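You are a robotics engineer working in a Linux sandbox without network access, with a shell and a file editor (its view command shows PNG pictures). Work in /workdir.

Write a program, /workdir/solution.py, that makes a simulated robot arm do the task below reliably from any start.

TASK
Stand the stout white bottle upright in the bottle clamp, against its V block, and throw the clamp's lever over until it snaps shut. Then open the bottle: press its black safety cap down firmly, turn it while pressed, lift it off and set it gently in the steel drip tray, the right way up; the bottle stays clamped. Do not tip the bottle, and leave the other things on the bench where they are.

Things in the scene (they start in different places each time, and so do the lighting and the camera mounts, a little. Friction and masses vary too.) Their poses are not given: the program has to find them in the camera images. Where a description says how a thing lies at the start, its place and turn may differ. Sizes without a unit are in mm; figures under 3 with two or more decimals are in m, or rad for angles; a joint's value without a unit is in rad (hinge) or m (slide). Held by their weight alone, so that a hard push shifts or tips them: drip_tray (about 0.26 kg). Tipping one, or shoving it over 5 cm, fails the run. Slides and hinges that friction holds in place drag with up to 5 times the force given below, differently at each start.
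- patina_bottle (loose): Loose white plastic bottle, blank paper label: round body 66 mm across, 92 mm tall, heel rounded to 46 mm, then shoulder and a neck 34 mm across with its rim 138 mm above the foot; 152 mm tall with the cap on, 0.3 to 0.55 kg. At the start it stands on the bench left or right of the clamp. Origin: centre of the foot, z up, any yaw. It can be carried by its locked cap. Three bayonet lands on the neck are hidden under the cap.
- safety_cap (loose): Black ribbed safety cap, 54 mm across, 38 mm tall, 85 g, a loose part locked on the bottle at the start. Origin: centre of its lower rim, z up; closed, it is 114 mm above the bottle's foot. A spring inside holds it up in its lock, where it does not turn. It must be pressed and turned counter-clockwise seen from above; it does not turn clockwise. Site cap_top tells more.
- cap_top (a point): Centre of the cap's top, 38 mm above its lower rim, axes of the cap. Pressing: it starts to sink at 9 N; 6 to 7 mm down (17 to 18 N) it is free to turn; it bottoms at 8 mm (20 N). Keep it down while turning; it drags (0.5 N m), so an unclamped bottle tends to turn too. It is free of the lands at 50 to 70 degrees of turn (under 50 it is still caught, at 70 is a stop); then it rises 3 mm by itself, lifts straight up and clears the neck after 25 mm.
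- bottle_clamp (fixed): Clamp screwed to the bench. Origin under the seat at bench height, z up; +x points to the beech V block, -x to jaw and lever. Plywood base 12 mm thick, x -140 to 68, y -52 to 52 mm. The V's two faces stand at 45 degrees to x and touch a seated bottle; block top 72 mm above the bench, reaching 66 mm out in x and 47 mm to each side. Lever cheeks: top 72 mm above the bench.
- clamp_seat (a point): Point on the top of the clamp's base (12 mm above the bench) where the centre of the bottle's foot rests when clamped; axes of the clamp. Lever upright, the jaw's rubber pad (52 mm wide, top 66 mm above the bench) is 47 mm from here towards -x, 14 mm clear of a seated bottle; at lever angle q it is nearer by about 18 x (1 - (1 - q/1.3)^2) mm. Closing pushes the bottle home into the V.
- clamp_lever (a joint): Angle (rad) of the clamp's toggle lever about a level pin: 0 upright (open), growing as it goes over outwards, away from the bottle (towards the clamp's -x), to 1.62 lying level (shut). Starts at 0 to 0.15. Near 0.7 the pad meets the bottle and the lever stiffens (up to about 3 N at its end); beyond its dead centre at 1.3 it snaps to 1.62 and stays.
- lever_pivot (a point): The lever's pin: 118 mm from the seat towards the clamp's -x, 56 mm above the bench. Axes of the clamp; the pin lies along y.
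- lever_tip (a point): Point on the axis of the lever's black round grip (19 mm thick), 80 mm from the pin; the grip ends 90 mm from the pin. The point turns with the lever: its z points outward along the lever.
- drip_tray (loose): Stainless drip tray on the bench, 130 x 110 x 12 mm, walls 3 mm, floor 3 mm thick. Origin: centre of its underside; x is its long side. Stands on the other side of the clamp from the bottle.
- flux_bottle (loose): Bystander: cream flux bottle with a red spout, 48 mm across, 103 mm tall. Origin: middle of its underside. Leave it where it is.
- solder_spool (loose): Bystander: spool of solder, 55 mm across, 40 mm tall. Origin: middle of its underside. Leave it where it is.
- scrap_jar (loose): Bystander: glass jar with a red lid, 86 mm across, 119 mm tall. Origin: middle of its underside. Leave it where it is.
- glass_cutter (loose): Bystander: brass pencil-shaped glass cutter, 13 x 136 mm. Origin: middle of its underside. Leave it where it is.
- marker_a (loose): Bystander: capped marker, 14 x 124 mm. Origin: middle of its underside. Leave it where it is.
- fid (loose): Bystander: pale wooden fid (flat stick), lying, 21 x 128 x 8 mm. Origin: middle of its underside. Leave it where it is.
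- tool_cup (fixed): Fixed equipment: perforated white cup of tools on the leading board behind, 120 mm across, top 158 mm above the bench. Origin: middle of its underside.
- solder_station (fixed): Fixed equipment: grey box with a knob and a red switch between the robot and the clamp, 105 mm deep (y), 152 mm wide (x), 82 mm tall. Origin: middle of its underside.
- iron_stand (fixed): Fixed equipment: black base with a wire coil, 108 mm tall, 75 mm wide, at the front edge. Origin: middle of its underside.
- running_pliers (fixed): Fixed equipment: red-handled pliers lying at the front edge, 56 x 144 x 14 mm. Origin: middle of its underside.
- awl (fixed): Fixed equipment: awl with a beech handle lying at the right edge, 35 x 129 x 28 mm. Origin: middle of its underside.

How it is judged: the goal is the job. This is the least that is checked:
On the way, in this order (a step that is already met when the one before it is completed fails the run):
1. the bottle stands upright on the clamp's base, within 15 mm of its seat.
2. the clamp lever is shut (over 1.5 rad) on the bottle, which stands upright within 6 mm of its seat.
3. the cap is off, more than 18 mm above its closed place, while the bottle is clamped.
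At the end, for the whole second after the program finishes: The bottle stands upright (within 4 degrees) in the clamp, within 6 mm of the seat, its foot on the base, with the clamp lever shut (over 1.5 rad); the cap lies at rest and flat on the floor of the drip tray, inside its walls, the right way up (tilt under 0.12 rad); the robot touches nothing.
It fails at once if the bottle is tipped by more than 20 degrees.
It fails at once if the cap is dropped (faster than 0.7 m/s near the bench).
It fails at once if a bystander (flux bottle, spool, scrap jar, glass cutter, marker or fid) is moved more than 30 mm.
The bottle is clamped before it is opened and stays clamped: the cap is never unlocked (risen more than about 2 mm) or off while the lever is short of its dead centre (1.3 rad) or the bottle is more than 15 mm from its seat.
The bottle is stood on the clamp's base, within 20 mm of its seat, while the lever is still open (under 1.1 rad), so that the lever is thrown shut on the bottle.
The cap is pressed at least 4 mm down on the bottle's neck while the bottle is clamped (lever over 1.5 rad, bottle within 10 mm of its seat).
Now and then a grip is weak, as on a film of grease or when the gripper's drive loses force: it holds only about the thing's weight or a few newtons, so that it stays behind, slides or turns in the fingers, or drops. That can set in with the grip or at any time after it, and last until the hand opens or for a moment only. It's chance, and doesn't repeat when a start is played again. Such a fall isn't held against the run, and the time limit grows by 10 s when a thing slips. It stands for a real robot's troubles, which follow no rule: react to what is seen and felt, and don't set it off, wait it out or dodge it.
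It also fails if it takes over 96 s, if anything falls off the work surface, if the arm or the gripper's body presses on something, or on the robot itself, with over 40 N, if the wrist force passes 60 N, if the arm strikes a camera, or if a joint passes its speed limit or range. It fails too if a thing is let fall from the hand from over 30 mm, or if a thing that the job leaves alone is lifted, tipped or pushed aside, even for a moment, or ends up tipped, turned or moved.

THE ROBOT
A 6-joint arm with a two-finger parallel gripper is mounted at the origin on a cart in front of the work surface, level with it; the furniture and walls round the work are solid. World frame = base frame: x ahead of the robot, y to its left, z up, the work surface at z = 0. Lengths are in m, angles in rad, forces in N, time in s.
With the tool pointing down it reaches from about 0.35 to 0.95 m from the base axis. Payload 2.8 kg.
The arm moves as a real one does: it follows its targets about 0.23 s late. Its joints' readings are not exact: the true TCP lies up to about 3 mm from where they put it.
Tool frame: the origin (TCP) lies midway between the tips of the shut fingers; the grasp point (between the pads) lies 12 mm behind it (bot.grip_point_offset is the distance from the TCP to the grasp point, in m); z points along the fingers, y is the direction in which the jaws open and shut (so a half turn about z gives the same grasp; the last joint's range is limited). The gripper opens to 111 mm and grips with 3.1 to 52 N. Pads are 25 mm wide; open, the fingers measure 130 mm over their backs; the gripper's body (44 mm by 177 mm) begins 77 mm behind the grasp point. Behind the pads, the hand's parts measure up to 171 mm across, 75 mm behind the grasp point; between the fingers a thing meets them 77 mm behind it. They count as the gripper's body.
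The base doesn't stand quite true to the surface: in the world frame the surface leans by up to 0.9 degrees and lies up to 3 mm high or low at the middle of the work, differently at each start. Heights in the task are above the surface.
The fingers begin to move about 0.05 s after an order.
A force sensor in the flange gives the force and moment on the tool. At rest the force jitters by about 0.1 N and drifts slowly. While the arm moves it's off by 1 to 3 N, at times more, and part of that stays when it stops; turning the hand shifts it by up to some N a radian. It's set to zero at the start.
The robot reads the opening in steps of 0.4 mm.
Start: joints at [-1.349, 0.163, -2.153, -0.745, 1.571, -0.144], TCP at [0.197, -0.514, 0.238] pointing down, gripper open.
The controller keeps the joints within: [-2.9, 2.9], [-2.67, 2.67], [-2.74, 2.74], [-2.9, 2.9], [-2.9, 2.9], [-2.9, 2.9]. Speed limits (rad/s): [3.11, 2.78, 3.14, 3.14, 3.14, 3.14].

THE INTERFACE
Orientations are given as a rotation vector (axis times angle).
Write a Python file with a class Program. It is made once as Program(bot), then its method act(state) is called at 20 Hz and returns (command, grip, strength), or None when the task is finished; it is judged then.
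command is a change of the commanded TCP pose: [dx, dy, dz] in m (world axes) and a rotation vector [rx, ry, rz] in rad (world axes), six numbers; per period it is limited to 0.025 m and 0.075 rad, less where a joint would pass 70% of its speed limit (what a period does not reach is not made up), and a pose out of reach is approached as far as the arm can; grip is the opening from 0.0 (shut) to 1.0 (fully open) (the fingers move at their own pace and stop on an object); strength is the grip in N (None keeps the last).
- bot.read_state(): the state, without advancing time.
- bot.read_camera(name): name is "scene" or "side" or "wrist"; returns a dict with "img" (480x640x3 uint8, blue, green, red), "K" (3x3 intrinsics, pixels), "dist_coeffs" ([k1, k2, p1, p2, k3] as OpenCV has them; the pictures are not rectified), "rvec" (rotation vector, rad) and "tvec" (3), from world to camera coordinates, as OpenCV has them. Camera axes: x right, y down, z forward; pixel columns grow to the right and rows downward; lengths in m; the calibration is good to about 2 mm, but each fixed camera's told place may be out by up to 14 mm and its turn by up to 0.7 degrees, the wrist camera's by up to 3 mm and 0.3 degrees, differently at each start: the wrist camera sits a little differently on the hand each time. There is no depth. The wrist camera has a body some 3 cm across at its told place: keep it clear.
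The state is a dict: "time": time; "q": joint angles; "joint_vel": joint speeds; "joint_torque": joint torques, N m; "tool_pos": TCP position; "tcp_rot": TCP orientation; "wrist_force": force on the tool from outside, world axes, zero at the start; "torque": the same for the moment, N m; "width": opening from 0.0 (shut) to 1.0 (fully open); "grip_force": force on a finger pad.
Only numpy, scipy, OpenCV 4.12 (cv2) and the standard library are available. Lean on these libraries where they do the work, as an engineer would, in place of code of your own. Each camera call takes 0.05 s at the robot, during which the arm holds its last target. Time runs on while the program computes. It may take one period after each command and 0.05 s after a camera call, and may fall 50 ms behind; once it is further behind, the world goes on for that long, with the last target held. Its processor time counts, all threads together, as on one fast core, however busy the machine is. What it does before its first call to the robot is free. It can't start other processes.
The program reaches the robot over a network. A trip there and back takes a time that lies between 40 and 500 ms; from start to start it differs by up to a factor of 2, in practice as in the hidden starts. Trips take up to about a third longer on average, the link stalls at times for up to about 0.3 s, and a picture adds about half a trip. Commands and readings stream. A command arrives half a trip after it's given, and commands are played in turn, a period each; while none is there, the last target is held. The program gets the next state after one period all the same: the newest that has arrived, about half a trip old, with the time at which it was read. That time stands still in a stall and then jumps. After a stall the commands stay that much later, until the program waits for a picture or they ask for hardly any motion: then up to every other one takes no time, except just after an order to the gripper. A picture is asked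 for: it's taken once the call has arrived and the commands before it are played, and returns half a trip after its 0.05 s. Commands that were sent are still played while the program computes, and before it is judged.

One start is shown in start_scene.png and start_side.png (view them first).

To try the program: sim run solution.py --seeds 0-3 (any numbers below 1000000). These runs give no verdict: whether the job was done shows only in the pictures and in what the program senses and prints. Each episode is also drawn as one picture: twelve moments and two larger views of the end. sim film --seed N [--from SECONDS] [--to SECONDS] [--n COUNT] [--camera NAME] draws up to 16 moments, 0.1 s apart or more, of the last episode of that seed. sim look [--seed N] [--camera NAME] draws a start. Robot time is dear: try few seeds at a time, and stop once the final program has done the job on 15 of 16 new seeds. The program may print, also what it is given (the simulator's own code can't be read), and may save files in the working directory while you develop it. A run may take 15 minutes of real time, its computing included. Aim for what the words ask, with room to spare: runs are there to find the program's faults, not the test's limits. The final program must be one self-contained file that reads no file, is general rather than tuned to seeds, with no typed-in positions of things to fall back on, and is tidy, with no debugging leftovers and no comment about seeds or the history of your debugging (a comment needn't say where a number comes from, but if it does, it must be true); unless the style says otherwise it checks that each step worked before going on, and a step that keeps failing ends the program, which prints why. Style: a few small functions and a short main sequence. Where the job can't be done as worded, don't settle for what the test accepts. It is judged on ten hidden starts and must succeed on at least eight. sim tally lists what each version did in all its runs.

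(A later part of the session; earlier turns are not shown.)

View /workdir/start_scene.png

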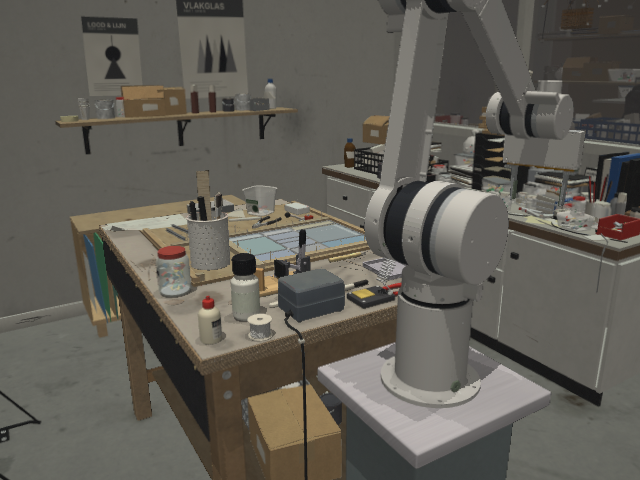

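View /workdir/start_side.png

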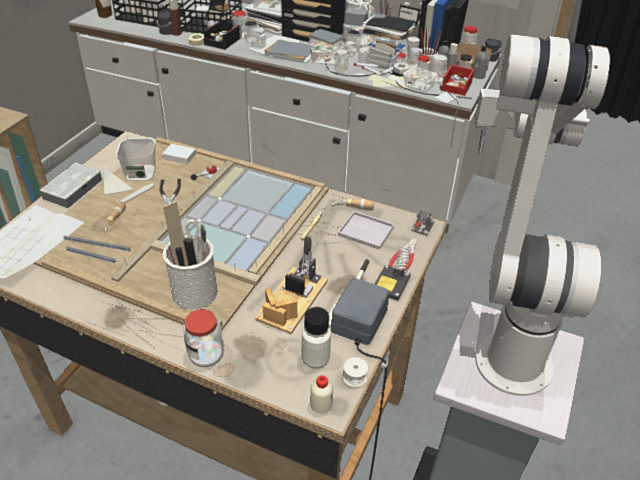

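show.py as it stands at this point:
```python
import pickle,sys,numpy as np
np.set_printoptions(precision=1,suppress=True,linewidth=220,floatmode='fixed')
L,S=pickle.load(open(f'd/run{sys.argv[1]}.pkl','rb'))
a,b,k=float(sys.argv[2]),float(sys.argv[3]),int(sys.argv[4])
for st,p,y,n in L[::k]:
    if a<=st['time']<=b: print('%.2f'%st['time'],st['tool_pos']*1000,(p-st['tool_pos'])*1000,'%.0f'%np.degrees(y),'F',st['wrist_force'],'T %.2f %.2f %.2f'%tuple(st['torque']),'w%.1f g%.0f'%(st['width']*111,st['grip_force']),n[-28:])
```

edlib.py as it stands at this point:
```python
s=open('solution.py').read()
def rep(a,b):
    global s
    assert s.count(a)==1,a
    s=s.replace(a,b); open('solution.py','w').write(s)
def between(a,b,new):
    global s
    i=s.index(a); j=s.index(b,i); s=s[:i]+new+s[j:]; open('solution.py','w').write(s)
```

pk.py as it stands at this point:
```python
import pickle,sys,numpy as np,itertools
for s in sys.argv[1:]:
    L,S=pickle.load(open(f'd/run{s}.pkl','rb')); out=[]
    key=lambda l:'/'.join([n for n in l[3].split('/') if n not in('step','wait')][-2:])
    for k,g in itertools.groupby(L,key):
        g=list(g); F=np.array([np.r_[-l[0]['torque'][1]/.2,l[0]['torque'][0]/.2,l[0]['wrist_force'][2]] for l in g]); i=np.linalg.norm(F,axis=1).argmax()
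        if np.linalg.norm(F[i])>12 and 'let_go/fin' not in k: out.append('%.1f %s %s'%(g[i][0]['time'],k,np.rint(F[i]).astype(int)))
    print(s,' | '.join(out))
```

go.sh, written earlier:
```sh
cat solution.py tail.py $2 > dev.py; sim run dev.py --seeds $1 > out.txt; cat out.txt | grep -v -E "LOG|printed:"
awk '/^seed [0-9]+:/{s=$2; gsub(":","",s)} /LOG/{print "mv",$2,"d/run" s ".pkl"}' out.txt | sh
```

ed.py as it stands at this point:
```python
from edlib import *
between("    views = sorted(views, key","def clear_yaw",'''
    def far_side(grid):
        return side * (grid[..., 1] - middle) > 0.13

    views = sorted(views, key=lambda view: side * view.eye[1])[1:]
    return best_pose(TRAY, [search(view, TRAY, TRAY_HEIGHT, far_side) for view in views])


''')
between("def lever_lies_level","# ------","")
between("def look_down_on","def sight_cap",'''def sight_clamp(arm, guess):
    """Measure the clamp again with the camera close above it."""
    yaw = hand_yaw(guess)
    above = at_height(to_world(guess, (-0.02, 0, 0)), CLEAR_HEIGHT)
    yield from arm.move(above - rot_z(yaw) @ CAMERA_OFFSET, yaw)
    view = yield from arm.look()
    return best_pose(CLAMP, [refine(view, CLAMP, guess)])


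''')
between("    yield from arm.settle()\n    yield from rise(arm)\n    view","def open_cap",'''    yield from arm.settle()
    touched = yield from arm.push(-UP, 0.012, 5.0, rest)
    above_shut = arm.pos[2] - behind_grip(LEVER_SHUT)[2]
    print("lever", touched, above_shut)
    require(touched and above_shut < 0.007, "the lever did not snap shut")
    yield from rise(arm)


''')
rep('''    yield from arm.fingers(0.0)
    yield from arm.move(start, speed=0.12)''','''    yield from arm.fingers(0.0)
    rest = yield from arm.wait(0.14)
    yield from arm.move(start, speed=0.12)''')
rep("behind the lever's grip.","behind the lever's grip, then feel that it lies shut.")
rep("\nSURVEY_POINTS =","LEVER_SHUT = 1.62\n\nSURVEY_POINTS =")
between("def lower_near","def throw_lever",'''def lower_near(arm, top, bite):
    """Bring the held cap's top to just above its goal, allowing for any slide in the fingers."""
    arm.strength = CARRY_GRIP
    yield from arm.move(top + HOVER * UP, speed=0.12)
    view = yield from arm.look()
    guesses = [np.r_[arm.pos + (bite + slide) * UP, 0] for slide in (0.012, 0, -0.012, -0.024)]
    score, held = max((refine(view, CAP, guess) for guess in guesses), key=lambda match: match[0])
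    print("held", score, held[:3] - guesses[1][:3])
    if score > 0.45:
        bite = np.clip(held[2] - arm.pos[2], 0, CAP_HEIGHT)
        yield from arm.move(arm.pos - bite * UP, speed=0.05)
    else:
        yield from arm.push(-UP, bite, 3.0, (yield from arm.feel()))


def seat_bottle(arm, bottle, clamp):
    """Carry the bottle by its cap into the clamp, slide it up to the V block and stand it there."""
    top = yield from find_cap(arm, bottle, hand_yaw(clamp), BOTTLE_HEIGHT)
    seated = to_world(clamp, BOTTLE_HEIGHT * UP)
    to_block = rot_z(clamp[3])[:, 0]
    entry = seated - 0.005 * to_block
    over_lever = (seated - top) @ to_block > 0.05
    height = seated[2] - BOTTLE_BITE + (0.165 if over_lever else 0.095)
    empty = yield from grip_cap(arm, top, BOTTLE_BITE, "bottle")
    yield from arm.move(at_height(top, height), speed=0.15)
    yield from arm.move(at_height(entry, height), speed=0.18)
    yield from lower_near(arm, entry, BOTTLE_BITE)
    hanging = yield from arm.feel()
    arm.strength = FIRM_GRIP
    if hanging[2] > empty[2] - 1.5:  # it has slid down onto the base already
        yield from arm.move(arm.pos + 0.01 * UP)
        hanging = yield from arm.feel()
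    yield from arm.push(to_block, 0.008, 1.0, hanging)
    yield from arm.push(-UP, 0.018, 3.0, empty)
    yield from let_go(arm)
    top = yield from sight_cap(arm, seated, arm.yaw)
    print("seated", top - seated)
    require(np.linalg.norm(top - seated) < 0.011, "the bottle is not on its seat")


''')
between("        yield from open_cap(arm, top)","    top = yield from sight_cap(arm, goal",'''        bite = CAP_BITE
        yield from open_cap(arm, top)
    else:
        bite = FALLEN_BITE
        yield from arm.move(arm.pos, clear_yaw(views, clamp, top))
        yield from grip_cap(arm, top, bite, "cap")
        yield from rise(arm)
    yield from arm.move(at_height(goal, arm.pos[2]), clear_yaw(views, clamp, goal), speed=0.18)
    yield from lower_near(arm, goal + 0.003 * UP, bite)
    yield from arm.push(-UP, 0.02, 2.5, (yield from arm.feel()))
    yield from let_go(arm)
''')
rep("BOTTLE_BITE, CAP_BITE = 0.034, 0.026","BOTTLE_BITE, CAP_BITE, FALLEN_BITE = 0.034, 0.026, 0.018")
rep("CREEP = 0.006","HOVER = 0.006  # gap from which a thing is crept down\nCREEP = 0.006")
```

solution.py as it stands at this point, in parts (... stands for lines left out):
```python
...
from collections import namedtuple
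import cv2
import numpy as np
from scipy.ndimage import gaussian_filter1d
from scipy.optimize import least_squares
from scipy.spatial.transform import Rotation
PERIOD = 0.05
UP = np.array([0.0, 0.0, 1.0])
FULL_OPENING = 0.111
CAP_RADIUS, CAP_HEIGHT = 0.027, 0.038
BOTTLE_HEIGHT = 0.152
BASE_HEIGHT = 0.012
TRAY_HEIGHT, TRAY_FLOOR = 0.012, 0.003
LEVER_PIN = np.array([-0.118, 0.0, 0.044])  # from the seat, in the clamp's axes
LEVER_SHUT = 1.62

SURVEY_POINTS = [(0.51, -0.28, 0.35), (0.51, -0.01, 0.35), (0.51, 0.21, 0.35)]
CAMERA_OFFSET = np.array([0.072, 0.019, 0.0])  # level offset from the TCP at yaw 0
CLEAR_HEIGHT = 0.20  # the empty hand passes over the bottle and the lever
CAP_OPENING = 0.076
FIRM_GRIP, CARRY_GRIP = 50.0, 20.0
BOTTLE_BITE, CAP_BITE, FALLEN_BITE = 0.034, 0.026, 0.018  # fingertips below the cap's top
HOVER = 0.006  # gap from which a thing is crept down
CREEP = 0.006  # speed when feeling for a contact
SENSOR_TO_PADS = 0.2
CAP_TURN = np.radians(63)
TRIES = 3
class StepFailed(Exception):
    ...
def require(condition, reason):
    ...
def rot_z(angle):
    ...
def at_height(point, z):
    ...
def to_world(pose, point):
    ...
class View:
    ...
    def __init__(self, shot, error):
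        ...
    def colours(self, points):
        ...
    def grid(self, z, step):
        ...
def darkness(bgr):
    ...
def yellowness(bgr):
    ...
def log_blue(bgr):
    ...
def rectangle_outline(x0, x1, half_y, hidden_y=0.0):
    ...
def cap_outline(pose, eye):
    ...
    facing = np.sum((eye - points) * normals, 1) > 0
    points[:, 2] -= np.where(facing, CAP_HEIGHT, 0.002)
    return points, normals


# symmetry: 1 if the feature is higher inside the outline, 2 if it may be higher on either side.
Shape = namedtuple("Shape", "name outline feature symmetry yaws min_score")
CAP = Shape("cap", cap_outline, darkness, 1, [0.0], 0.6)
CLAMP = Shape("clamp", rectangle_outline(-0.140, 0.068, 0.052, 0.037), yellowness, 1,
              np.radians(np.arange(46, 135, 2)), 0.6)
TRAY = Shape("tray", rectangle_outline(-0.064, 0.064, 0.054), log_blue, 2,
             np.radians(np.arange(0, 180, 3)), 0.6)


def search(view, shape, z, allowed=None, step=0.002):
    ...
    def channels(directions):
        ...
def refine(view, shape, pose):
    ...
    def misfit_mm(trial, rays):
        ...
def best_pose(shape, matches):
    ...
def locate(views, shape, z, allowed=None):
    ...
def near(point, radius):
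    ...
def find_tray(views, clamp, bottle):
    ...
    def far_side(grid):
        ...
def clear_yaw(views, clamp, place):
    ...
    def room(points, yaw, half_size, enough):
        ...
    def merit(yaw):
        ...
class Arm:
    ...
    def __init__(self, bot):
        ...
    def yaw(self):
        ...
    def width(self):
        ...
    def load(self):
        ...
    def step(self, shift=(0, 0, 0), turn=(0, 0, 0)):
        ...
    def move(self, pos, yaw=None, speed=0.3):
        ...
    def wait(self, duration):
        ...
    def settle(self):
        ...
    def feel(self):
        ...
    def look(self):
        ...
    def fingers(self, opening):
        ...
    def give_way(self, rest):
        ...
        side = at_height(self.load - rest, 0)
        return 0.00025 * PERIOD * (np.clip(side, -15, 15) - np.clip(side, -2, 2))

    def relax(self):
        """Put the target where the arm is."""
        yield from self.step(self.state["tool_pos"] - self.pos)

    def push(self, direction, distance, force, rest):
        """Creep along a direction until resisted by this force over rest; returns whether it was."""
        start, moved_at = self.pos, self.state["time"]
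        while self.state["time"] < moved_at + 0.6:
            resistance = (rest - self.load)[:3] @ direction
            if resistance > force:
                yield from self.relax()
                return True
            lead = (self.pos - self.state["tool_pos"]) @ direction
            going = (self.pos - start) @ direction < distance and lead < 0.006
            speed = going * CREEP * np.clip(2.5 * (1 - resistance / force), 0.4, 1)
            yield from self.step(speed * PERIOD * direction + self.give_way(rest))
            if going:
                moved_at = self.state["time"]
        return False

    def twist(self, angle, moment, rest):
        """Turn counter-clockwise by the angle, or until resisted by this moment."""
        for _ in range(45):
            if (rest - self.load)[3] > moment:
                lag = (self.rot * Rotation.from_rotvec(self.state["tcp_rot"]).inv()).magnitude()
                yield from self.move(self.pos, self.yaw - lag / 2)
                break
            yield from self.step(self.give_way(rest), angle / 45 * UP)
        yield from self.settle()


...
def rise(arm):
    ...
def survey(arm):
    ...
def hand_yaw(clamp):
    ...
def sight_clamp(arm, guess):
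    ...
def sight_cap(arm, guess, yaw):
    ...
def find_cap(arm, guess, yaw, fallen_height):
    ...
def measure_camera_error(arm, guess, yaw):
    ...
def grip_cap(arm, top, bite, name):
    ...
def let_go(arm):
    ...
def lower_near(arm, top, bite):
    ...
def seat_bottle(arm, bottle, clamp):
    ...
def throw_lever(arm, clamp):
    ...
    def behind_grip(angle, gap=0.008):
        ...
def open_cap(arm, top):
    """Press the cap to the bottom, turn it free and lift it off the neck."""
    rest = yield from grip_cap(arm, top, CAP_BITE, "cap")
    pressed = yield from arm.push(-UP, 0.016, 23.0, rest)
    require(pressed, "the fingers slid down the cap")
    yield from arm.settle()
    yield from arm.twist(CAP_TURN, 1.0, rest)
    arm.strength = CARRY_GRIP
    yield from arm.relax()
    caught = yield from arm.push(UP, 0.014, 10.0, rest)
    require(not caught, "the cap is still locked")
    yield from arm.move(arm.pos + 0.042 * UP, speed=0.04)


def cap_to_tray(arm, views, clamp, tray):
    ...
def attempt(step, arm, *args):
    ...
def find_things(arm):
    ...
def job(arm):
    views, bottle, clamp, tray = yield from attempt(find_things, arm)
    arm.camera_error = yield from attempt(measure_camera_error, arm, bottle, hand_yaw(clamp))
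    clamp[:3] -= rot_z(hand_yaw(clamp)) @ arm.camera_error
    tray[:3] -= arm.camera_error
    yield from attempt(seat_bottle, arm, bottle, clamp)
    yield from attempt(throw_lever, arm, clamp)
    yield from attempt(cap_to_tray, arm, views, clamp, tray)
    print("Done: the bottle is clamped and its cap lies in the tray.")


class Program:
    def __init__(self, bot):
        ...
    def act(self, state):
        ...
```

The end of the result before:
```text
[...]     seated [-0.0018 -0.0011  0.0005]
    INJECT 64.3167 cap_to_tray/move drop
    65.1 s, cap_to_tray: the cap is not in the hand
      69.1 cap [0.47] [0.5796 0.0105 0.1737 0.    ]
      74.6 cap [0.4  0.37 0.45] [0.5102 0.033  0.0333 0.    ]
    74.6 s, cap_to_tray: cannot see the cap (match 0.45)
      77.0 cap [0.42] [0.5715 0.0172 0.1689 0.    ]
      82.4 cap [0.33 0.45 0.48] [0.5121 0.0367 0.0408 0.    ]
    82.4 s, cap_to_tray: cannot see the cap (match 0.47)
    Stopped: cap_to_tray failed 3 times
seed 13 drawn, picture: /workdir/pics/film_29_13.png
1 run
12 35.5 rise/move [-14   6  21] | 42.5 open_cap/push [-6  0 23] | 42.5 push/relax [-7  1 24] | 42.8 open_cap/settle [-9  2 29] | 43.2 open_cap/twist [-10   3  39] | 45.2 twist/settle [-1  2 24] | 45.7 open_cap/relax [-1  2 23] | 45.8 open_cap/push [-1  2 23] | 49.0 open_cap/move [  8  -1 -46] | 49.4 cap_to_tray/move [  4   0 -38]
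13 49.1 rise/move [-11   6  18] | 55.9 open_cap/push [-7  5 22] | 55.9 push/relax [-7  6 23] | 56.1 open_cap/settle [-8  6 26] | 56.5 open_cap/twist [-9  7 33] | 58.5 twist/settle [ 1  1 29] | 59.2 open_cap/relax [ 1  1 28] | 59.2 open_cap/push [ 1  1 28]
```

```bash
cd /workdir; python3 show.py 12 34 36 3; python3 show.py 12 46 50.5 4; python3 -c "
import cv2,numpy as np,pickle
r=[np.hstack([s[1]['img'] for s in pickle.load(open(f'd/run{i}.pkl','rb'))[1][-4:] ][0:1]+[s[1]['img'] for s in pickle.load(open(f'd/run{i}.pkl','rb'))[1][-2:]]) for i in (12,13)]
cv2.imwrite('m.png',np.vstack(r))"
```

View /workdir/m.png

```text
34.03 [ 524.9 -127.2   72.2] [-0.2  0.3 -2.8] -9 F [ 0.8 -1.4 -0.3] T 0.06 0.04 -0.05 w0.4 g0 ttempt/throw_lever/push/step
34.19 [ 524.6 -127.3   71.1] [ 0.1  0.4 -2.6] -9 F [ 0.6 -0.9  0.1] T 0.04 0.02 -0.03 w0.4 g0 ttempt/throw_lever/push/step
34.33 [ 524.6 -127.3   70.3] [ 0.1  0.4 -2.7] -9 F [-0.0 -1.2  0.1] T 0.05 -0.01 -0.02 w0.4 g0 ttempt/throw_lever/push/step
34.49 [ 524.6 -127.3   69.4] [ 0.1  0.4 -2.8] -9 F [ 0.4 -1.9  0.2] T 0.07 0.00 -0.03 w0.4 g0 ttempt/throw_lever/push/step
34.64 [ 524.7 -127.3   68.6] [ 0.0  0.4 -2.8] -9 F [ 0.6 -1.3 -0.2] T 0.05 0.03 -0.04 w0.4 g0 ttempt/throw_lever/push/step
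34.78 [ 524.7 -127.3   67.7] [ 0.0  0.4 -2.9] -9 F [ 1.3 -1.6  0.2] T 0.08 0.05 -0.08 w0.4 g0 ttempt/throw_lever/push/step
34.93 [ 524.7 -127.3   66.9] [-0.0  0.4 -2.9] -9 F [ 0.3 -1.9  0.7] T 0.10 0.02 -0.06 w0.4 g0 ttempt/throw_lever/push/step
35.08 [ 524.7 -127.3   66.0] [-0.0  0.4 -2.9] -9 F [ 0.5 -1.9 -0.1] T 0.07 0.02 -0.05 w0.4 g0 ttempt/throw_lever/push/step
35.24 [ 524.8 -127.4   65.2] [0.0 0.0 0.0] -9 F [-2.2 -1.0  6.2] T 0.40 0.65 -0.04 w0.4 g3 /throw_lever/push/relax/step
35.39 [ 525.1 -127.4   64.8] [-0.2  0.1 14.4] -9 F [-10.3   2.7  16.9] T 1.05 2.23 0.02 w0.4 g8 t/throw_lever/rise/move/step
35.53 [ 525.1 -127.5   64.7] [-0.3  0.1 48.0] -9 F [-12.4   3.5  20.5] T 1.23 2.71 0.01 w0.4 g10 t/throw_lever/rise/move/step
35.68 [ 523.2 -126.7   67.4] [ 1.7 -0.7 85.1] -9 F [-0.3 -1.5 -0.5] T 0.06 0.03 -0.03 w0.4 g0 t/throw_lever/rise/move/step
35.84 [ 520.4 -125.6   89.5] [ 4.4 -1.8 96.5] -9 F [ 1.7 -2.2 -2.0] T 0.07 0.03 -0.06 w0.4 g0 t/throw_lever/rise/move/step
35.98 [ 522.1 -126.3  123.8] [ 2.7 -1.1 76.2] -9 F [ 0.7 -0.3 -1.6] T 0.04 0.00 -0.03 w0.4 g0 t/throw_lever/rise/move/step
46.02 [552.8  50.4 132.3] [0.0 0.0 1.8] -11 F [ 2.3 -1.0 18.4] T 0.23 -0.47 -0.15 w54.3 g20 p_to_tray/open_cap/push/step
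46.21 [552.6  50.4 132.0] [0.3 0.0 3.4] -11 F [ 4.1 -1.5 19.0] T 0.31 -0.71 -0.18 w54.3 g20 p_to_tray/open_cap/push/step
46.42 [552.6  50.4 132.2] [ 0.3 -0.0  4.3] -11 F [ 3.6 -0.3 18.9] T 0.31 -0.68 -0.17 w54.3 g20 p_to_tray/open_cap/push/step
46.61 [552.6  50.4 133.3] [ 0.5 -0.0  4.4] -11 F [ 3.5 -0.5 17.9] T 0.32 -0.78 -0.15 w54.3 g20 p_to_tray/open_cap/push/step
46.75 [552.5  50.4 134.0] [0.6 0.0 4.9] -11 F [ 4.3 -0.5 16.2] T 0.28 -0.85 -0.16 w54.3 g20 p_to_tray/open_cap/push/step
47.01 [552.3  50.4 135.1] [ 1.0 -0.0  5.0] -11 F [ 6.5 -0.9 11.3] T 0.19 -1.32 -0.16 w54.3 g20 p_to_tray/open_cap/push/step
47.09 [552.2  50.4 135.1] [ 1.3 -0.0  6.2] -11 F [ 7.5 -1.0  9.4] T 0.16 -1.47 -0.18 w54.3 g20 p_to_tray/open_cap/push/step
47.41 [551.5  50.4 135.4] [ 2.5 -0.0  6.2] -11 F [10.0 -1.6  1.5] T 0.03 -2.11 -0.18 w54.3 g20 p_to_tray/open_cap/push/step
47.61 [550.8  50.4 135.7] [ 3.5 -0.0  6.2] -11 F [10.9 -2.8 -3.9] T -0.05 -2.30 -0.18 w54.3 g20 p_to_tray/open_cap/push/step
47.81 [550.5  50.5 135.8] [ 4.3 -0.0  6.1] -11 F [10.4 -3.4 -6.6] T -0.02 -2.23 -0.17 w54.3 g20 p_to_tray/open_cap/push/step
48.02 [550.6  50.4 135.8] [ 4.6 -0.0  6.1] -11 F [ 8.7 -2.8 -6.0] T 0.03 -1.91 -0.16 w54.3 g20 p_to_tray/open_cap/push/step
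48.16 [550.7  50.5 135.8] [ 4.8 -0.1  6.1] -11 F [ 7.6 -2.8 -6.2] T 0.06 -1.70 -0.13 w54.3 g20 p_to_tray/open_cap/push/step
48.41 [550.9  50.5 135.8] [ 4.6 -0.1  9.8] -11 F [ 5.5 -2.1 -6.9] T 0.16 -1.35 -0.11 w54.3 g20 p_to_tray/open_cap/move/step
48.62 [551.0  50.5 135.9] [ 4.6 -0.1 18.6] -11 F [  4.7  -1.2 -13.2] T 0.27 -1.24 -0.12 w54.3 g20 p_to_tray/open_cap/move/step
48.81 [548.8  50.5 138.0] [ 6.7 -0.1 27.7] -11 F [ 10.3  -3.2 -38.0] T -0.18 -2.17 -0.02 w54.3 g20 p_to_tray/open_cap/move/step
49.02 [546.6  50.6 144.2] [ 8.9 -0.2 32.0] -11 F [  7.4  -2.7 -45.6] T -0.26 -1.57 0.02 w53.9 g20 p_to_tray/open_cap/move/step
49.21 [546.8  50.7 154.6] [ 8.7 -0.3 28.3] -11 F [  5.3  -2.0 -42.0] T -0.09 -1.05 -0.02 w53.9 g20 p_to_tray/open_cap/move/step
49.41 [547.2  50.6 165.0] [ 8.0  3.9 18.9] -11 F [  2.8  -1.5 -37.3] T -0.03 -0.63 -0.01 w53.9 g20 ttempt/cap_to_tray/move/step
49.60 [547.4  50.7 171.6] [ 4.9 32.6 12.3] -9 F [  0.6  -1.7 -35.3] T 0.02 -0.39 -0.00 w53.9 g20 ttempt/cap_to_tray/move/step
49.82 [547.4  52.4 173.7] [ 0.3 77.1 10.3] -7 F [ -0.1  -6.6 -29.8] T -1.31 0.02 -0.03 w53.9 g20 ttempt/cap_to_tray/move/step
50.02 [549.2  68.6 177.9] [ -6.6 113.1   6.0] -4 F [ -0.9 -18.3  -8.0] T -3.84 0.33 0.06 w54.3 g20 ttempt/cap_to_tray/move/step
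50.22 [548.8 107.9 182.9] [-10.7 119.9   1.0] -2 F [ -0.9 -10.8  -4.7] T -2.37 0.27 -0.10 w53.9 g21 ttempt/cap_to_tray/move/step
50.42 [546.3 159.7 188.3] [-8.1 68.2 -4.4] -2 F [ 0.3 -0.2 -0.1] T 0.09 0.01 -0.03 w6.4 g0 empt/let_go/settle/wait/step
```

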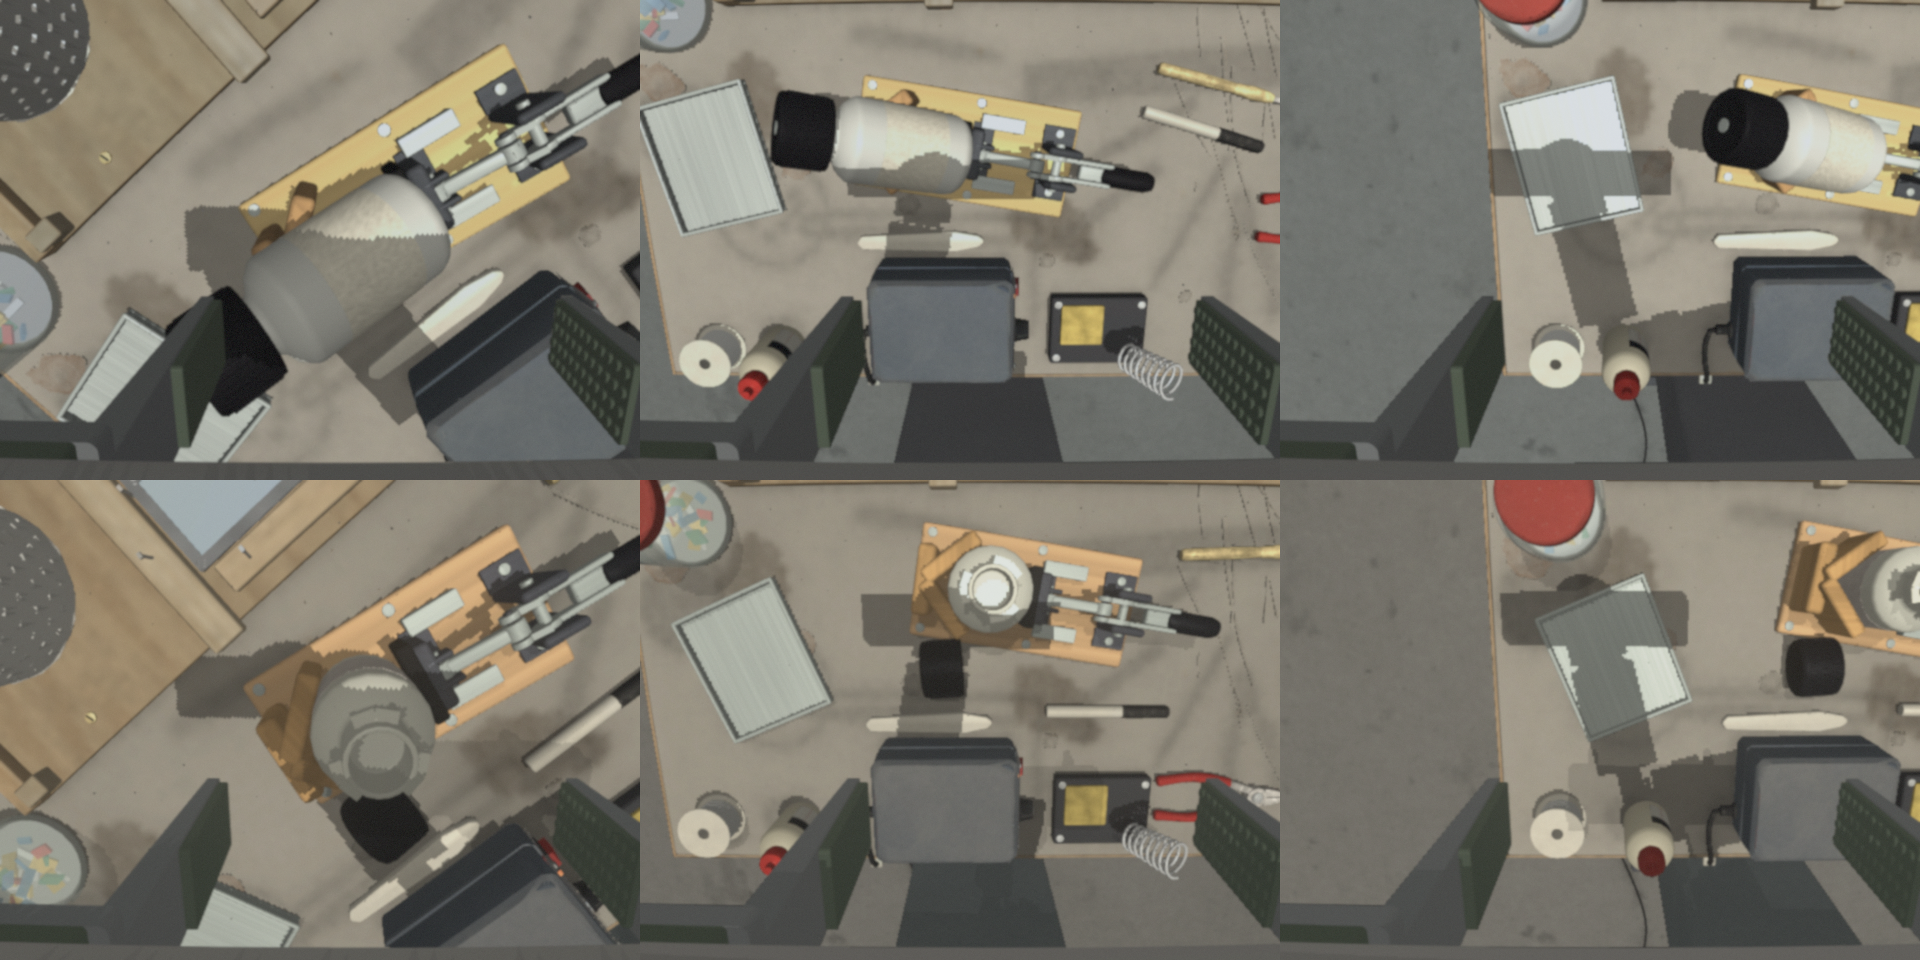

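```bash
cd /workdir; cat > ed.py <<'E'
from edlib import *
rep("lead < 0.006","lead < 0.008")
rep('''                moved_at = self.state["time"]
        return False''','''                moved_at = self.state["time"]
        return (self.state["tool_pos"] - start) @ direction < distance - 0.004''')
rep("Creep along a direction until resisted by this force over rest; returns whether it was.","Creep until resisted by this force over rest, or held back; returns whether it was.")
rep("50.0, 20.0","50.0, 14.0")
rep('''    arm.strength = CARRY_GRIP
    yield from arm.relax()
    caught = yield from arm.push(UP, 0.014, 10.0, rest)''','''    require((arm.load - rest)[2] > 13.0, "the cap came up while it was turned")
    arm.strength = CARRY_GRIP
    yield from arm.relax()
    caught = yield from arm.push(UP, 0.016, 10.0, rest)''')
rep("arm.pos + 0.042 * UP, speed=0.04)","arm.pos + 0.04 * UP, speed=0.04)\n    require((rest - arm.load)[2] < 18.0, \"the cap sticks on the neck\")")
rep("def seat_bottle(arm, bottle, clamp)","def seat_bottle(arm, clamp)")
rep("Carry the bottle by its cap into the clamp, slide it up to the V block and stand it there.","Carry the bottle under the hand into the clamp, slide it to the V block and stand it there.")
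rep("find_cap(arm, bottle, hand_yaw","find_cap(arm, at_height(arm.pos, BOTTLE_HEIGHT), hand_yaw")
rep("attempt(seat_bottle, arm, bottle, clamp)","attempt(seat_bottle, arm, clamp)")
E
python3 ed.py
(echo "FAULTS=[('open_cap/push',1,30),('open_cap/relax',1,63)]"; cat inj.py) > i1.py
(echo "FAULTS=[('seat_bottle/move',16,'drop'),('cap_to_tray/lower_near/move',12,'drop')]"; cat inj.py) > i2.py
sh go.sh 12 i1.py; sh go.sh 14 i2.py; python3 pk.py 12 14
```

```text
seed 12: ran (77.93 s, 1.06 s of it while the program computed)
  peaks (forces smoothed over 0.04 s; joint_speed as a share of its limit): {'wrist_N': 41.9, 'joint_speed': 0.54}
      5.8 cap [0.87 0.52 0.35] [ 0.4625 -0.1768  0.1513  0.    ]
      5.8 clamp [0.98] [0.5527 0.0513 0.0128 1.4078]
      5.8 tray [0.55 0.79] [0.5338 0.2618 0.012  0.2094]
      8.7 clamp [0.99] [0.5529 0.0512 0.0127 1.4079]
      11.3 cap [0.93] [ 0.4636 -0.1802  0.153   0.    ]
      13.9 cap [0.98] [ 0.464  -0.178   0.1543  0.    ]
      14.4 cap [0.98] [ 0.4648 -0.1793  0.1543  0.    ]
    held 0.925 [-0.0001 -0.0006  0.0011]
      27.4 cap [0.96] [0.551  0.0503 0.1654 0.    ]
    seated [-0.0028  0.0003  0.0006]
    lever True 0.0023595832444987946
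      37.8 cap [0.98] [0.5512 0.0507 0.1658 0.    ]
    seated [-0.0026  0.0008  0.001 ]
    INJECT 40.3167 open_cap/push 30
    INJECT 45.7083 open_cap/relax 63
    47.7 s, cap_to_tray: the cap is still locked
      50.7 cap [0.98] [0.5511 0.0502 0.1616 0.    ]
    seated [-0.0027  0.0003 -0.0031]
    60.6 s, cap_to_tray: the cap is still locked
      64.6 cap [0.98] [0.551  0.0499 0.1687 0.    ]
    seated [-0.0028  0.      0.004 ]
    74.3 s, cap_to_tray: the cap is still locked
    Stopped: cap_to_tray failed 3 times
seed 12 drawn, picture: /workdir/pics/film_30_12.png
1 run
seed 14: ran (86.93 s, 1.43 s of it while the program computed)
  peaks (forces smoothed over 0.04 s; joint_speed as a share of its limit): {'wrist_N': 38.34, 'joint_speed': 0.43}
      5.6 cap [0.39 0.58 0.91] [0.3974 0.1881 0.1451 0.    ]
      5.6 clamp [0.98] [0.5525 0.0952 0.009  1.7851]
      5.6 tray [0.59 0.86] [ 0.5735 -0.3078  0.012   3.0892]
      8.4 clamp [0.99] [0.5523 0.0943 0.0099 1.7852]
      10.9 cap [0.94] [0.403  0.1853 0.1484 0.    ]
      13.4 cap [0.93] [0.3997 0.1877 0.15   0.    ]
      14.0 cap [0.94] [0.4026 0.1882 0.1501 0.    ]
    INJECT 17.3667 seat_bottle/move drop
    18.0 s, seat_bottle: the bottle is not in the hand
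      20.8 cap [0.41] [0.4699 0.0993 0.1459 0.    ]
      26.7 cap [0.42 0.52 0.98] [0.399  0.1856 0.1469 0.    ]
      28.6 cap [0.94] [0.4003 0.1855 0.1497 0.    ]
    held 0.8833333333333333 [ 0.0001 -0.0009  0.0007]
      40.4 cap [0.9] [0.5533 0.0953 0.1633 0.    ]
    seated [-0.0018  0.0005  0.0014]
    lever True 0.004305520930240718
      50.0 cap [0.97] [0.5533 0.0956 0.1634 0.    ]
    seated [-0.0019  0.0008  0.0016]
    INJECT 65.3417 cap_to_tray/lower_near/move drop
    66.0 s, cap_to_tray: the cap is not in the hand
      70.4 cap [0.43] [0.5314 0.0739 0.163  0.    ]
      76.3 cap [0.42 0.41 0.37] [ 0.3926 -0.2732  0.0497  0.    ]
    76.3 s, cap_to_tray: cannot see the cap (match 0.42)
      78.6 cap [0.53] [0.532  0.0752 0.1647 0.    ]
      84.7 cap [0.32 0.42 0.27] [0.5214 0.2792 0.0372 0.    ]
    84.7 s, cap_to_tray: cannot see the cap (match 0.42)
    Stopped: cap_to_tray failed 3 times
seed 14 drawn, picture: /workdir/pics/film_31_14.png
1 run
12 25.5 let_go/settle [-10  -4  11] | 35.5 rise/move [-17   8  25] | 42.5 open_cap/push [-5  0 22] | 42.5 push/relax [-7  1 24] | 42.8 open_cap/settle [-11   1  31] | 43.2 open_cap/twist [-12   1  40] | 45.2 twist/settle [-1  2 24] | 45.7 open_cap/relax [-1  2 23] | 45.8 open_cap/push [-1  2 23] | 47.7 push/relax [ 14   0 -10] | 48.0 let_go/settle [ 14   0 -17] | 54.5 open_cap/push [-6  4 22] | 54.5 push/relax [-7  4 23] | 54.7 open_cap/settle [-10   4  28] | 55.1 open_cap/twist [-10   5  36] | 56.6 twist/move [-4 10 34] | 56.7 twist/settle [-3  9 33] | 57.3 open_cap/relax [-2  8 32] | 57.3 open_cap/push [-2  8 32] | 69.8 open_cap/push [-7  3 22] | 69.8 push/relax [-8  3 24] | 70.1 open_cap/settle [-12   4  31] | 70.5 open_cap/twist [-11   5  41] | 70.6 twist/move [-7  8 37] | 70.6 twist/settle [-7  8 37] | 71.0 open_cap/relax [-4  9 35] | 71.0 open_cap/push [-5  8 36]
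14 38.5 let_go/settle [-5  2 11] | 47.9 rise/move [-13   4  19] | 54.7 open_cap/push [-7 -1 22] | 54.7 push/relax [-8 -1 23] | 55.0 open_cap/settle [-10  -1  28] | 55.4 open_cap/twist [-11   0  37] | 57.5 twist/settle [-1  1 32] | 58.1 open_cap/relax [-1  1 31] | 58.2 open_cap/push [-1  1 31]
```

```bash
cd /workdir; python3 show.py 12 55.6 61.5 4; python3 show.py 12 70 75 6; python3 -c "
import cv2,numpy as np,pickle
S=pickle.load(open(f'd/run14.pkl','rb'))[1]
cv2.imwrite('m.png',np.vstack([np.hstack([s[1]['img'] for s in S[-7:-4][::-1]]),np.hstack([s[1]['img'] for s in S[-3:][::-1]])]))"
```

View /workdir/m.png

```text
55.73 [553.3  49.7 132.7] [-1.4  0.6  0.1] -14 F [-0.9  3.1 30.8] T 0.63 0.37 -0.34 w53.9 g50 _to_tray/open_cap/twist/step
55.92 [553.3  49.7 132.7] [-1.4  0.6  0.1] -9 F [ 0.0  2.3 29.9] T 0.61 0.37 -0.31 w53.9 g50 _to_tray/open_cap/twist/step
56.13 [553.3  49.8 132.7] [-1.4  0.7  0.1] -3 F [-1.2  5.7 31.3] T 0.96 0.45 -0.33 w53.9 g50 _to_tray/open_cap/twist/step
56.33 [553.3  49.8 132.7] [-1.4  0.8  0.1] 3 F [-0.6  5.4 31.0] T 1.16 0.50 -0.34 w53.9 g50 _to_tray/open_cap/twist/step
56.52 [553.3  50.1 132.7] [-1.5  0.8  0.1] 8 F [-3.1  7.4 33.7] T 1.77 0.92 -0.68 w53.9 g50 _to_tray/open_cap/twist/step
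56.73 [553.3  50.3 132.7] [-1.5  0.6  0.1] 3 F [-2.1  6.9 32.5] T 1.80 0.58 -1.32 w53.9 g50 n_cap/twist/settle/wait/step
56.92 [553.3  50.3 132.7] [-1.5  0.6  0.1] 3 F [-1.6  7.4 31.9] T 1.75 0.46 -1.04 w53.9 g50 n_cap/twist/settle/wait/step
57.13 [553.3  50.2 132.7] [-1.5  0.7  0.1] 3 F [-1.7  7.5 32.2] T 1.56 0.49 -0.60 w53.9 g50 n_cap/twist/settle/wait/step
57.33 [553.3  50.2 132.7] [0.0 0.1 0.3] 3 F [-1.7  6.8 32.2] T 1.57 0.48 -0.50 w53.9 g50 p_to_tray/open_cap/push/step
57.53 [553.1  50.2 132.5] [0.1 0.4 1.7] 3 F [-0.4  5.3 21.4] T 1.66 0.26 -0.27 w54.3 g14 p_to_tray/open_cap/push/step
57.73 [553.0  50.2 132.3] [0.3 0.6 3.1] 3 F [ 1.6  4.8 22.8] T 1.61 -0.01 -0.29 w54.3 g14 p_to_tray/open_cap/push/step
57.92 [552.9  50.2 132.3] [0.3 0.9 4.3] 3 F [ 2.9  4.7 19.8] T 1.59 -0.31 -0.31 w54.3 g14 p_to_tray/open_cap/push/step
58.12 [552.5  50.2 132.9] [0.9 1.2 4.9] 3 F [ 7.3  3.1 11.6] T 1.34 -1.17 -0.33 w54.3 g14 p_to_tray/open_cap/push/step
58.32 [552.4  50.2 133.8] [1.2 1.4 5.3] 3 F [ 6.7  4.0 10.5] T 1.29 -1.24 -0.30 w54.3 g14 p_to_tray/open_cap/push/step
58.52 [552.4  50.2 134.8] [1.4 1.6 5.4] 3 F [5.9 3.5 9.4] T 1.29 -1.18 -0.29 w54.3 g14 p_to_tray/open_cap/push/step
58.73 [552.3  50.3 135.7] [1.6 1.8 5.7] 3 F [6.4 4.1 7.3] T 1.29 -1.17 -0.32 w54.3 g14 p_to_tray/open_cap/push/step
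58.93 [552.3  50.3 136.6] [1.9 2.0 6.0] 3 F [5.4 4.3 6.7] T 1.29 -1.09 -0.29 w54.3 g14 p_to_tray/open_cap/push/step
59.12 [552.3  50.3 137.5] [2.1 2.3 6.3] 3 F [5.8 4.3 6.3] T 1.31 -1.07 -0.30 w54.3 g14 p_to_tray/open_cap/push/step
59.33 [552.2  50.3 138.4] [2.3 2.5 6.6] 3 F [6.0 4.1 5.0] T 1.35 -1.06 -0.31 w54.3 g14 p_to_tray/open_cap/push/step
59.52 [552.2  50.3 139.4] [2.4 2.7 6.8] 3 F [5.6 3.9 4.7] T 1.40 -0.97 -0.32 w54.3 g14 p_to_tray/open_cap/push/step
59.73 [552.0  50.3 140.2] [2.8 3.0 7.2] 3 F [5.8 3.5 1.6] T 1.33 -1.12 -0.30 w54.3 g14 p_to_tray/open_cap/push/step
59.93 [552.0  50.3 141.2] [2.9 3.2 7.4] 3 F [5.9 4.7 1.8] T 1.34 -0.92 -0.35 w54.3 g14 p_to_tray/open_cap/push/step
60.12 [552.0  50.3 142.1] [3.1 3.4 6.8] 3 F [5.3 4.4 0.1] T 1.31 -0.89 -0.34 w54.3 g14 p_to_tray/open_cap/push/step
60.33 [551.7  50.3 142.7] [3.5 3.6 6.2] 3 F [ 6.0  4.5 -3.0] T 1.21 -1.07 -0.33 w54.3 g14 p_to_tray/open_cap/push/step
60.53 [551.6  50.3 142.8] [3.7 3.8 6.1] 3 F [ 5.0  4.2 -3.4] T 1.16 -1.04 -0.31 w54.3 g14 p_to_tray/open_cap/push/step
60.73 [551.7  50.3 142.8] [3.7 3.8 6.1] 3 F [ 4.5  4.0 -3.7] T 1.16 -0.91 -0.29 w54.3 g14 empt/let_go/settle/wait/step
60.92 [551.7  50.3 142.8] [3.6 3.8 6.1] 3 F [ 3.9  4.2 -3.7] T 1.16 -0.83 -0.29 w54.3 g14 empt/let_go/settle/wait/step
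61.12 [551.7  50.3 142.8] [3.6 3.8 6.1] 3 F [ 3.6  4.0 -3.9] T 1.17 -0.80 -0.30 w54.3 g14 empt/let_go/settle/wait/step
61.33 [551.7  50.3 142.8] [3.6 3.8 6.1] 3 F [ 4.0  3.9 -3.7] T 1.17 -0.80 -0.28 w54.3 g14 empt/let_go/settle/wait/step
70.15 [552.3  49.5 132.1] [-0.4  0.0  0.1] -39 F [-13.5   3.3  32.3] T 0.70 2.54 -0.02 w54.3 g50 _to_tray/open_cap/twist/step
70.44 [552.3  49.6 132.0] [-1.1  0.1  0.2] -31 F [-10.8   3.7  40.2] T 0.84 2.08 -0.40 w54.3 g50 _to_tray/open_cap/twist/step
70.60 [552.5  49.6 132.0] [-1.5  0.2  0.2] -33 F [-8.5  6.0 37.0] T 1.51 1.40 -1.21 w54.3 g50 n_cap/twist/settle/wait/step
71.05 [552.5  49.7 132.1] [-0.1  0.2  0.6] -33 F [-4.0  8.0 35.5] T 1.63 0.96 -0.75 w54.3 g50 p_to_tray/open_cap/push/step
71.36 [552.1  49.6 131.5] [0.5 0.4 2.9] -33 F [ 2.6  1.7 19.7] T 0.71 -0.64 -0.03 w55.1 g14 p_to_tray/open_cap/push/step
71.65 [552.0  49.5 131.5] [0.7 0.5 4.7] -33 F [ 3.3  1.3 15.7] T 0.57 -0.91 -0.01 w55.1 g14 p_to_tray/open_cap/push/step
71.96 [551.9  49.5 133.1] [1.0 0.5 5.0] -33 F [ 4.2  1.1 14.0] T 0.54 -1.02 -0.03 w55.1 g14 p_to_tray/open_cap/push/step
72.25 [551.9  49.6 134.5] [1.3 0.6 5.3] -33 F [ 4.5  1.0 11.8] T 0.53 -1.05 -0.04 w55.1 g14 p_to_tray/open_cap/push/step
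72.56 [551.8  49.5 136.0] [1.6 0.6 5.7] -33 F [4.2 0.5 9.4] T 0.55 -1.04 -0.07 w55.1 g14 p_to_tray/open_cap/push/step
72.86 [551.7  49.6 137.4] [1.9 0.6 6.0] -33 F [4.2 0.9 8.3] T 0.56 -1.08 -0.08 w55.1 g14 p_to_tray/open_cap/push/step
73.16 [551.7  49.6 138.8] [2.2 0.7 6.4] -33 F [5.0 1.6 6.5] T 0.56 -1.04 -0.10 w55.1 g14 p_to_tray/open_cap/push/step
73.45 [551.6  49.6 140.2] [2.6 0.7 6.9] -33 F [4.8 1.1 4.6] T 0.61 -1.06 -0.11 w55.1 g14 p_to_tray/open_cap/push/step
73.75 [551.5  49.6 141.6] [2.9 0.8 6.7] -33 F [5.0 2.0 2.9] T 0.64 -1.10 -0.12 w55.1 g14 p_to_tray/open_cap/push/step
74.05 [550.9  49.6 142.2] [3.8 0.8 6.0] -33 F [ 6.7  1.7 -3.5] T 0.51 -1.36 -0.19 w55.1 g14 p_to_tray/open_cap/push/step
74.33 [551.0  49.6 142.3] [4.0 0.9 5.9] -33 F [ 5.8  1.3 -3.4] T 0.50 -1.21 -0.17 w55.1 g14 empt/let_go/settle/wait/step
74.66 [551.2  49.6 142.4] [3.8 0.9 5.9] -33 F [ 4.4  1.2 -2.8] T 0.50 -0.95 -0.16 w55.1 g14 empt/let_go/settle/wait/step
74.95 [552.7  49.5 145.4] [2.3 0.9 2.8] -33 F [-2.2  2.3 -2.4] T 0.70 0.42 -0.09 w55.1 g14 empt/let_go/settle/wait/step
```

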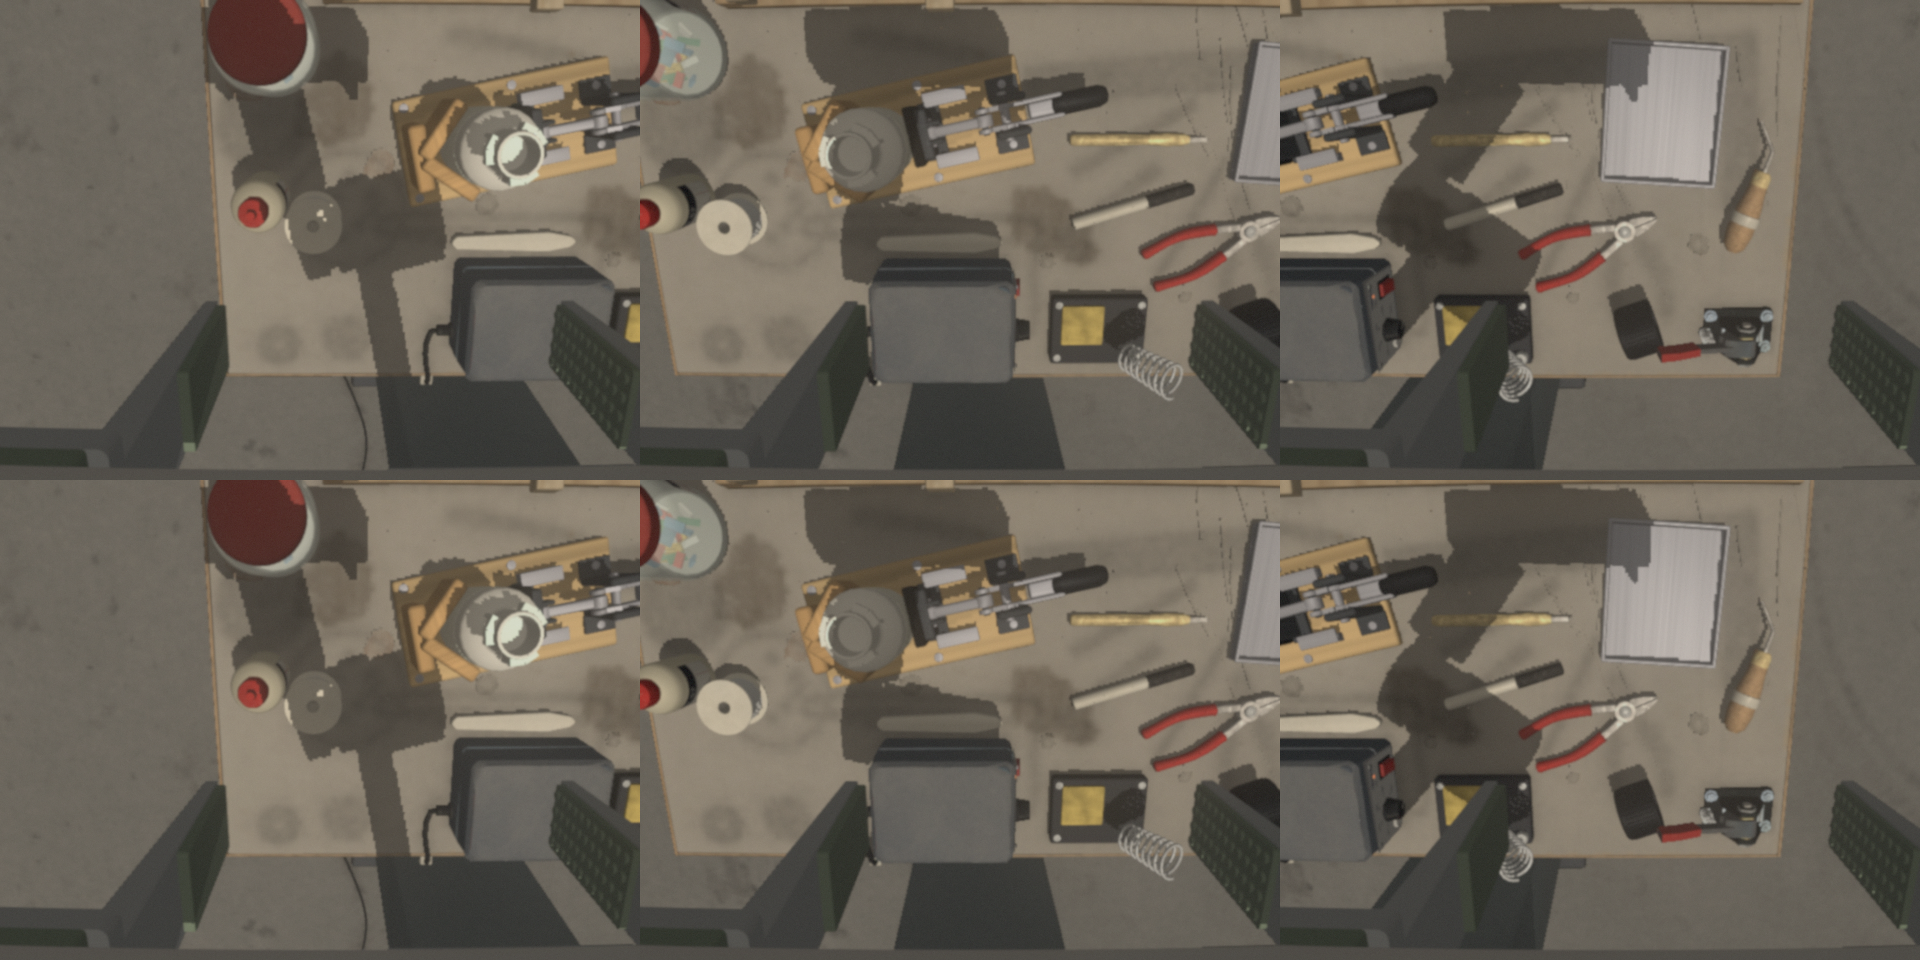

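```bash
cd /workdir; cat > ed.py <<'E'
from edlib import *
between("    def push(self","    def twist(",'''    def push(self, direction, distance, force, rest):
        """Creep until resisted by this force over rest, or stalled; False if the way was free."""
        start, moved_at = np.array(self.state["tool_pos"]), self.state["time"]
        while True:
            resistance = (rest - self.load)[:3] @ direction
            blocked = resistance > force or self.state["time"] > moved_at + 1.0
            if blocked or (self.state["tool_pos"] - start) @ direction > distance:
                yield from self.relax()
                return blocked
            speed = 0.0
            if (self.pos - self.state["tool_pos"]) @ direction < 0.012:
                speed = CREEP * np.clip(2.5 * (1 - resistance / force), 0.4, 1)
                moved_at = self.state["time"]
            yield from self.step(speed * PERIOD * direction + self.give_way(rest))

''')
rep("self.yaw - lag / 2","self.yaw - lag - 0.12")
rep("or until resisted by this moment.","or up to a stop felt by its moment and a little back.")
rep("arm.push(UP, 0.016, 10.0","arm.push(UP, 0.012, 12.0")
rep("arm.push(-UP, 0.016, 23.0","arm.push(-UP, 0.014, 23.0")
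rep("arm.push(to_block, 0.008","arm.push(to_block, 0.007")
rep("0.165 if over_lever else 0.095","0.165 if over_lever else 0.125")
rep("above_shut < 0.007","above_shut < 0.009")
rep("[0.0], 0.6)","[0.0], 0.65)")
rep("(0.51, 0.21, 0.35)","(0.51, 0.23, 0.35)")
E
python3 ed.py
(echo "FAULTS=[('cap_to_tray/lower_near/look',9,'drop')]"; cat inj.py) > i2.py
F=' (cap|clamp) \[[0-9. ]{2,4}\] '
sh go.sh 12 i1.py | grep -vE "$F"; sh go.sh 15 i2.py| grep -vE "$F"; python3 pk.py 12 15
```

```text
seed 12: stopped at 22.98 s: the force at the wrist passed 60 N (22.98 s, 1.1 s of it while the program computed)
  peaks (forces smoothed over 0.04 s; joint_speed as a share of its limit): {'wrist_N': 64.44, 'joint_speed': 0.54}
      5.8 cap [0.87 0.52 0.42] [ 0.4625 -0.1768  0.1513  0.    ]
      5.8 tray [0.55 0.78] [0.5339 0.2638 0.012  0.2094]
    held 0.9333333333333333 [ 0.0074 -0.0022  0.0047]
seed 12 drawn, picture: /workdir/pics/film_32_12.png
1 run
seed 15: ran (78.58 s, 1.23 s of it while the program computed)
  peaks (forces smoothed over 0.04 s; joint_speed as a share of its limit): {'wrist_N': 37.62, 'joint_speed': 0.43}
      5.5 cap [0.52 0.34 0.97] [0.4667 0.2911 0.1517 0.    ]
      5.5 tray [0.35 0.81] [ 0.5296 -0.2778  0.012   0.4189]
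    held 0.9083333333333333 [ 0.0003 -0.001   0.0011]
    seated [-0.0008 -0.0022  0.0027]
    lever True 0.0011589276840407933
    seated [-0.0007 -0.0019  0.0026]
    INJECT 51.375 cap_to_tray/lower_near/look drop
    held 0.7166666666666667 [-0.0004 -0.001  -0.0328]
    52.2 s, cap_to_tray: the cap is not in the hand
      61.6 cap [0.92 0.48 0.44] [ 0.5331 -0.3042  0.0394  0.    ]
    held 0.9083333333333333 [ 0.0003 -0.0008 -0.0002]
    final [ 0.0015 -0.0008  0.0006]
    Done: the bottle is clamped and its cap lies in the tray.
seed 15 drawn, picture: /workdir/pics/film_33_15.png
1 run
12 21.7 look/settle [-8 -5 23] | 22.6 lower_near/move [-7 -7 29]
15 24.4 let_go/settle [-7 -4 11] | 34.1 rise/move [-11   6  19] | 41.0 open_cap/push [-6  8 23] | 41.0 push/relax [-7  8 25] | 41.3 open_cap/settle [-9  8 29] | 41.6 open_cap/twist [-9  8 37] | 43.8 twist/settle [ 1  3 30] | 44.3 open_cap/relax [ 0  3 29] | 44.3 open_cap/push [ 1  3 29] | 74.6 let_go/settle [-2  3 12]
```

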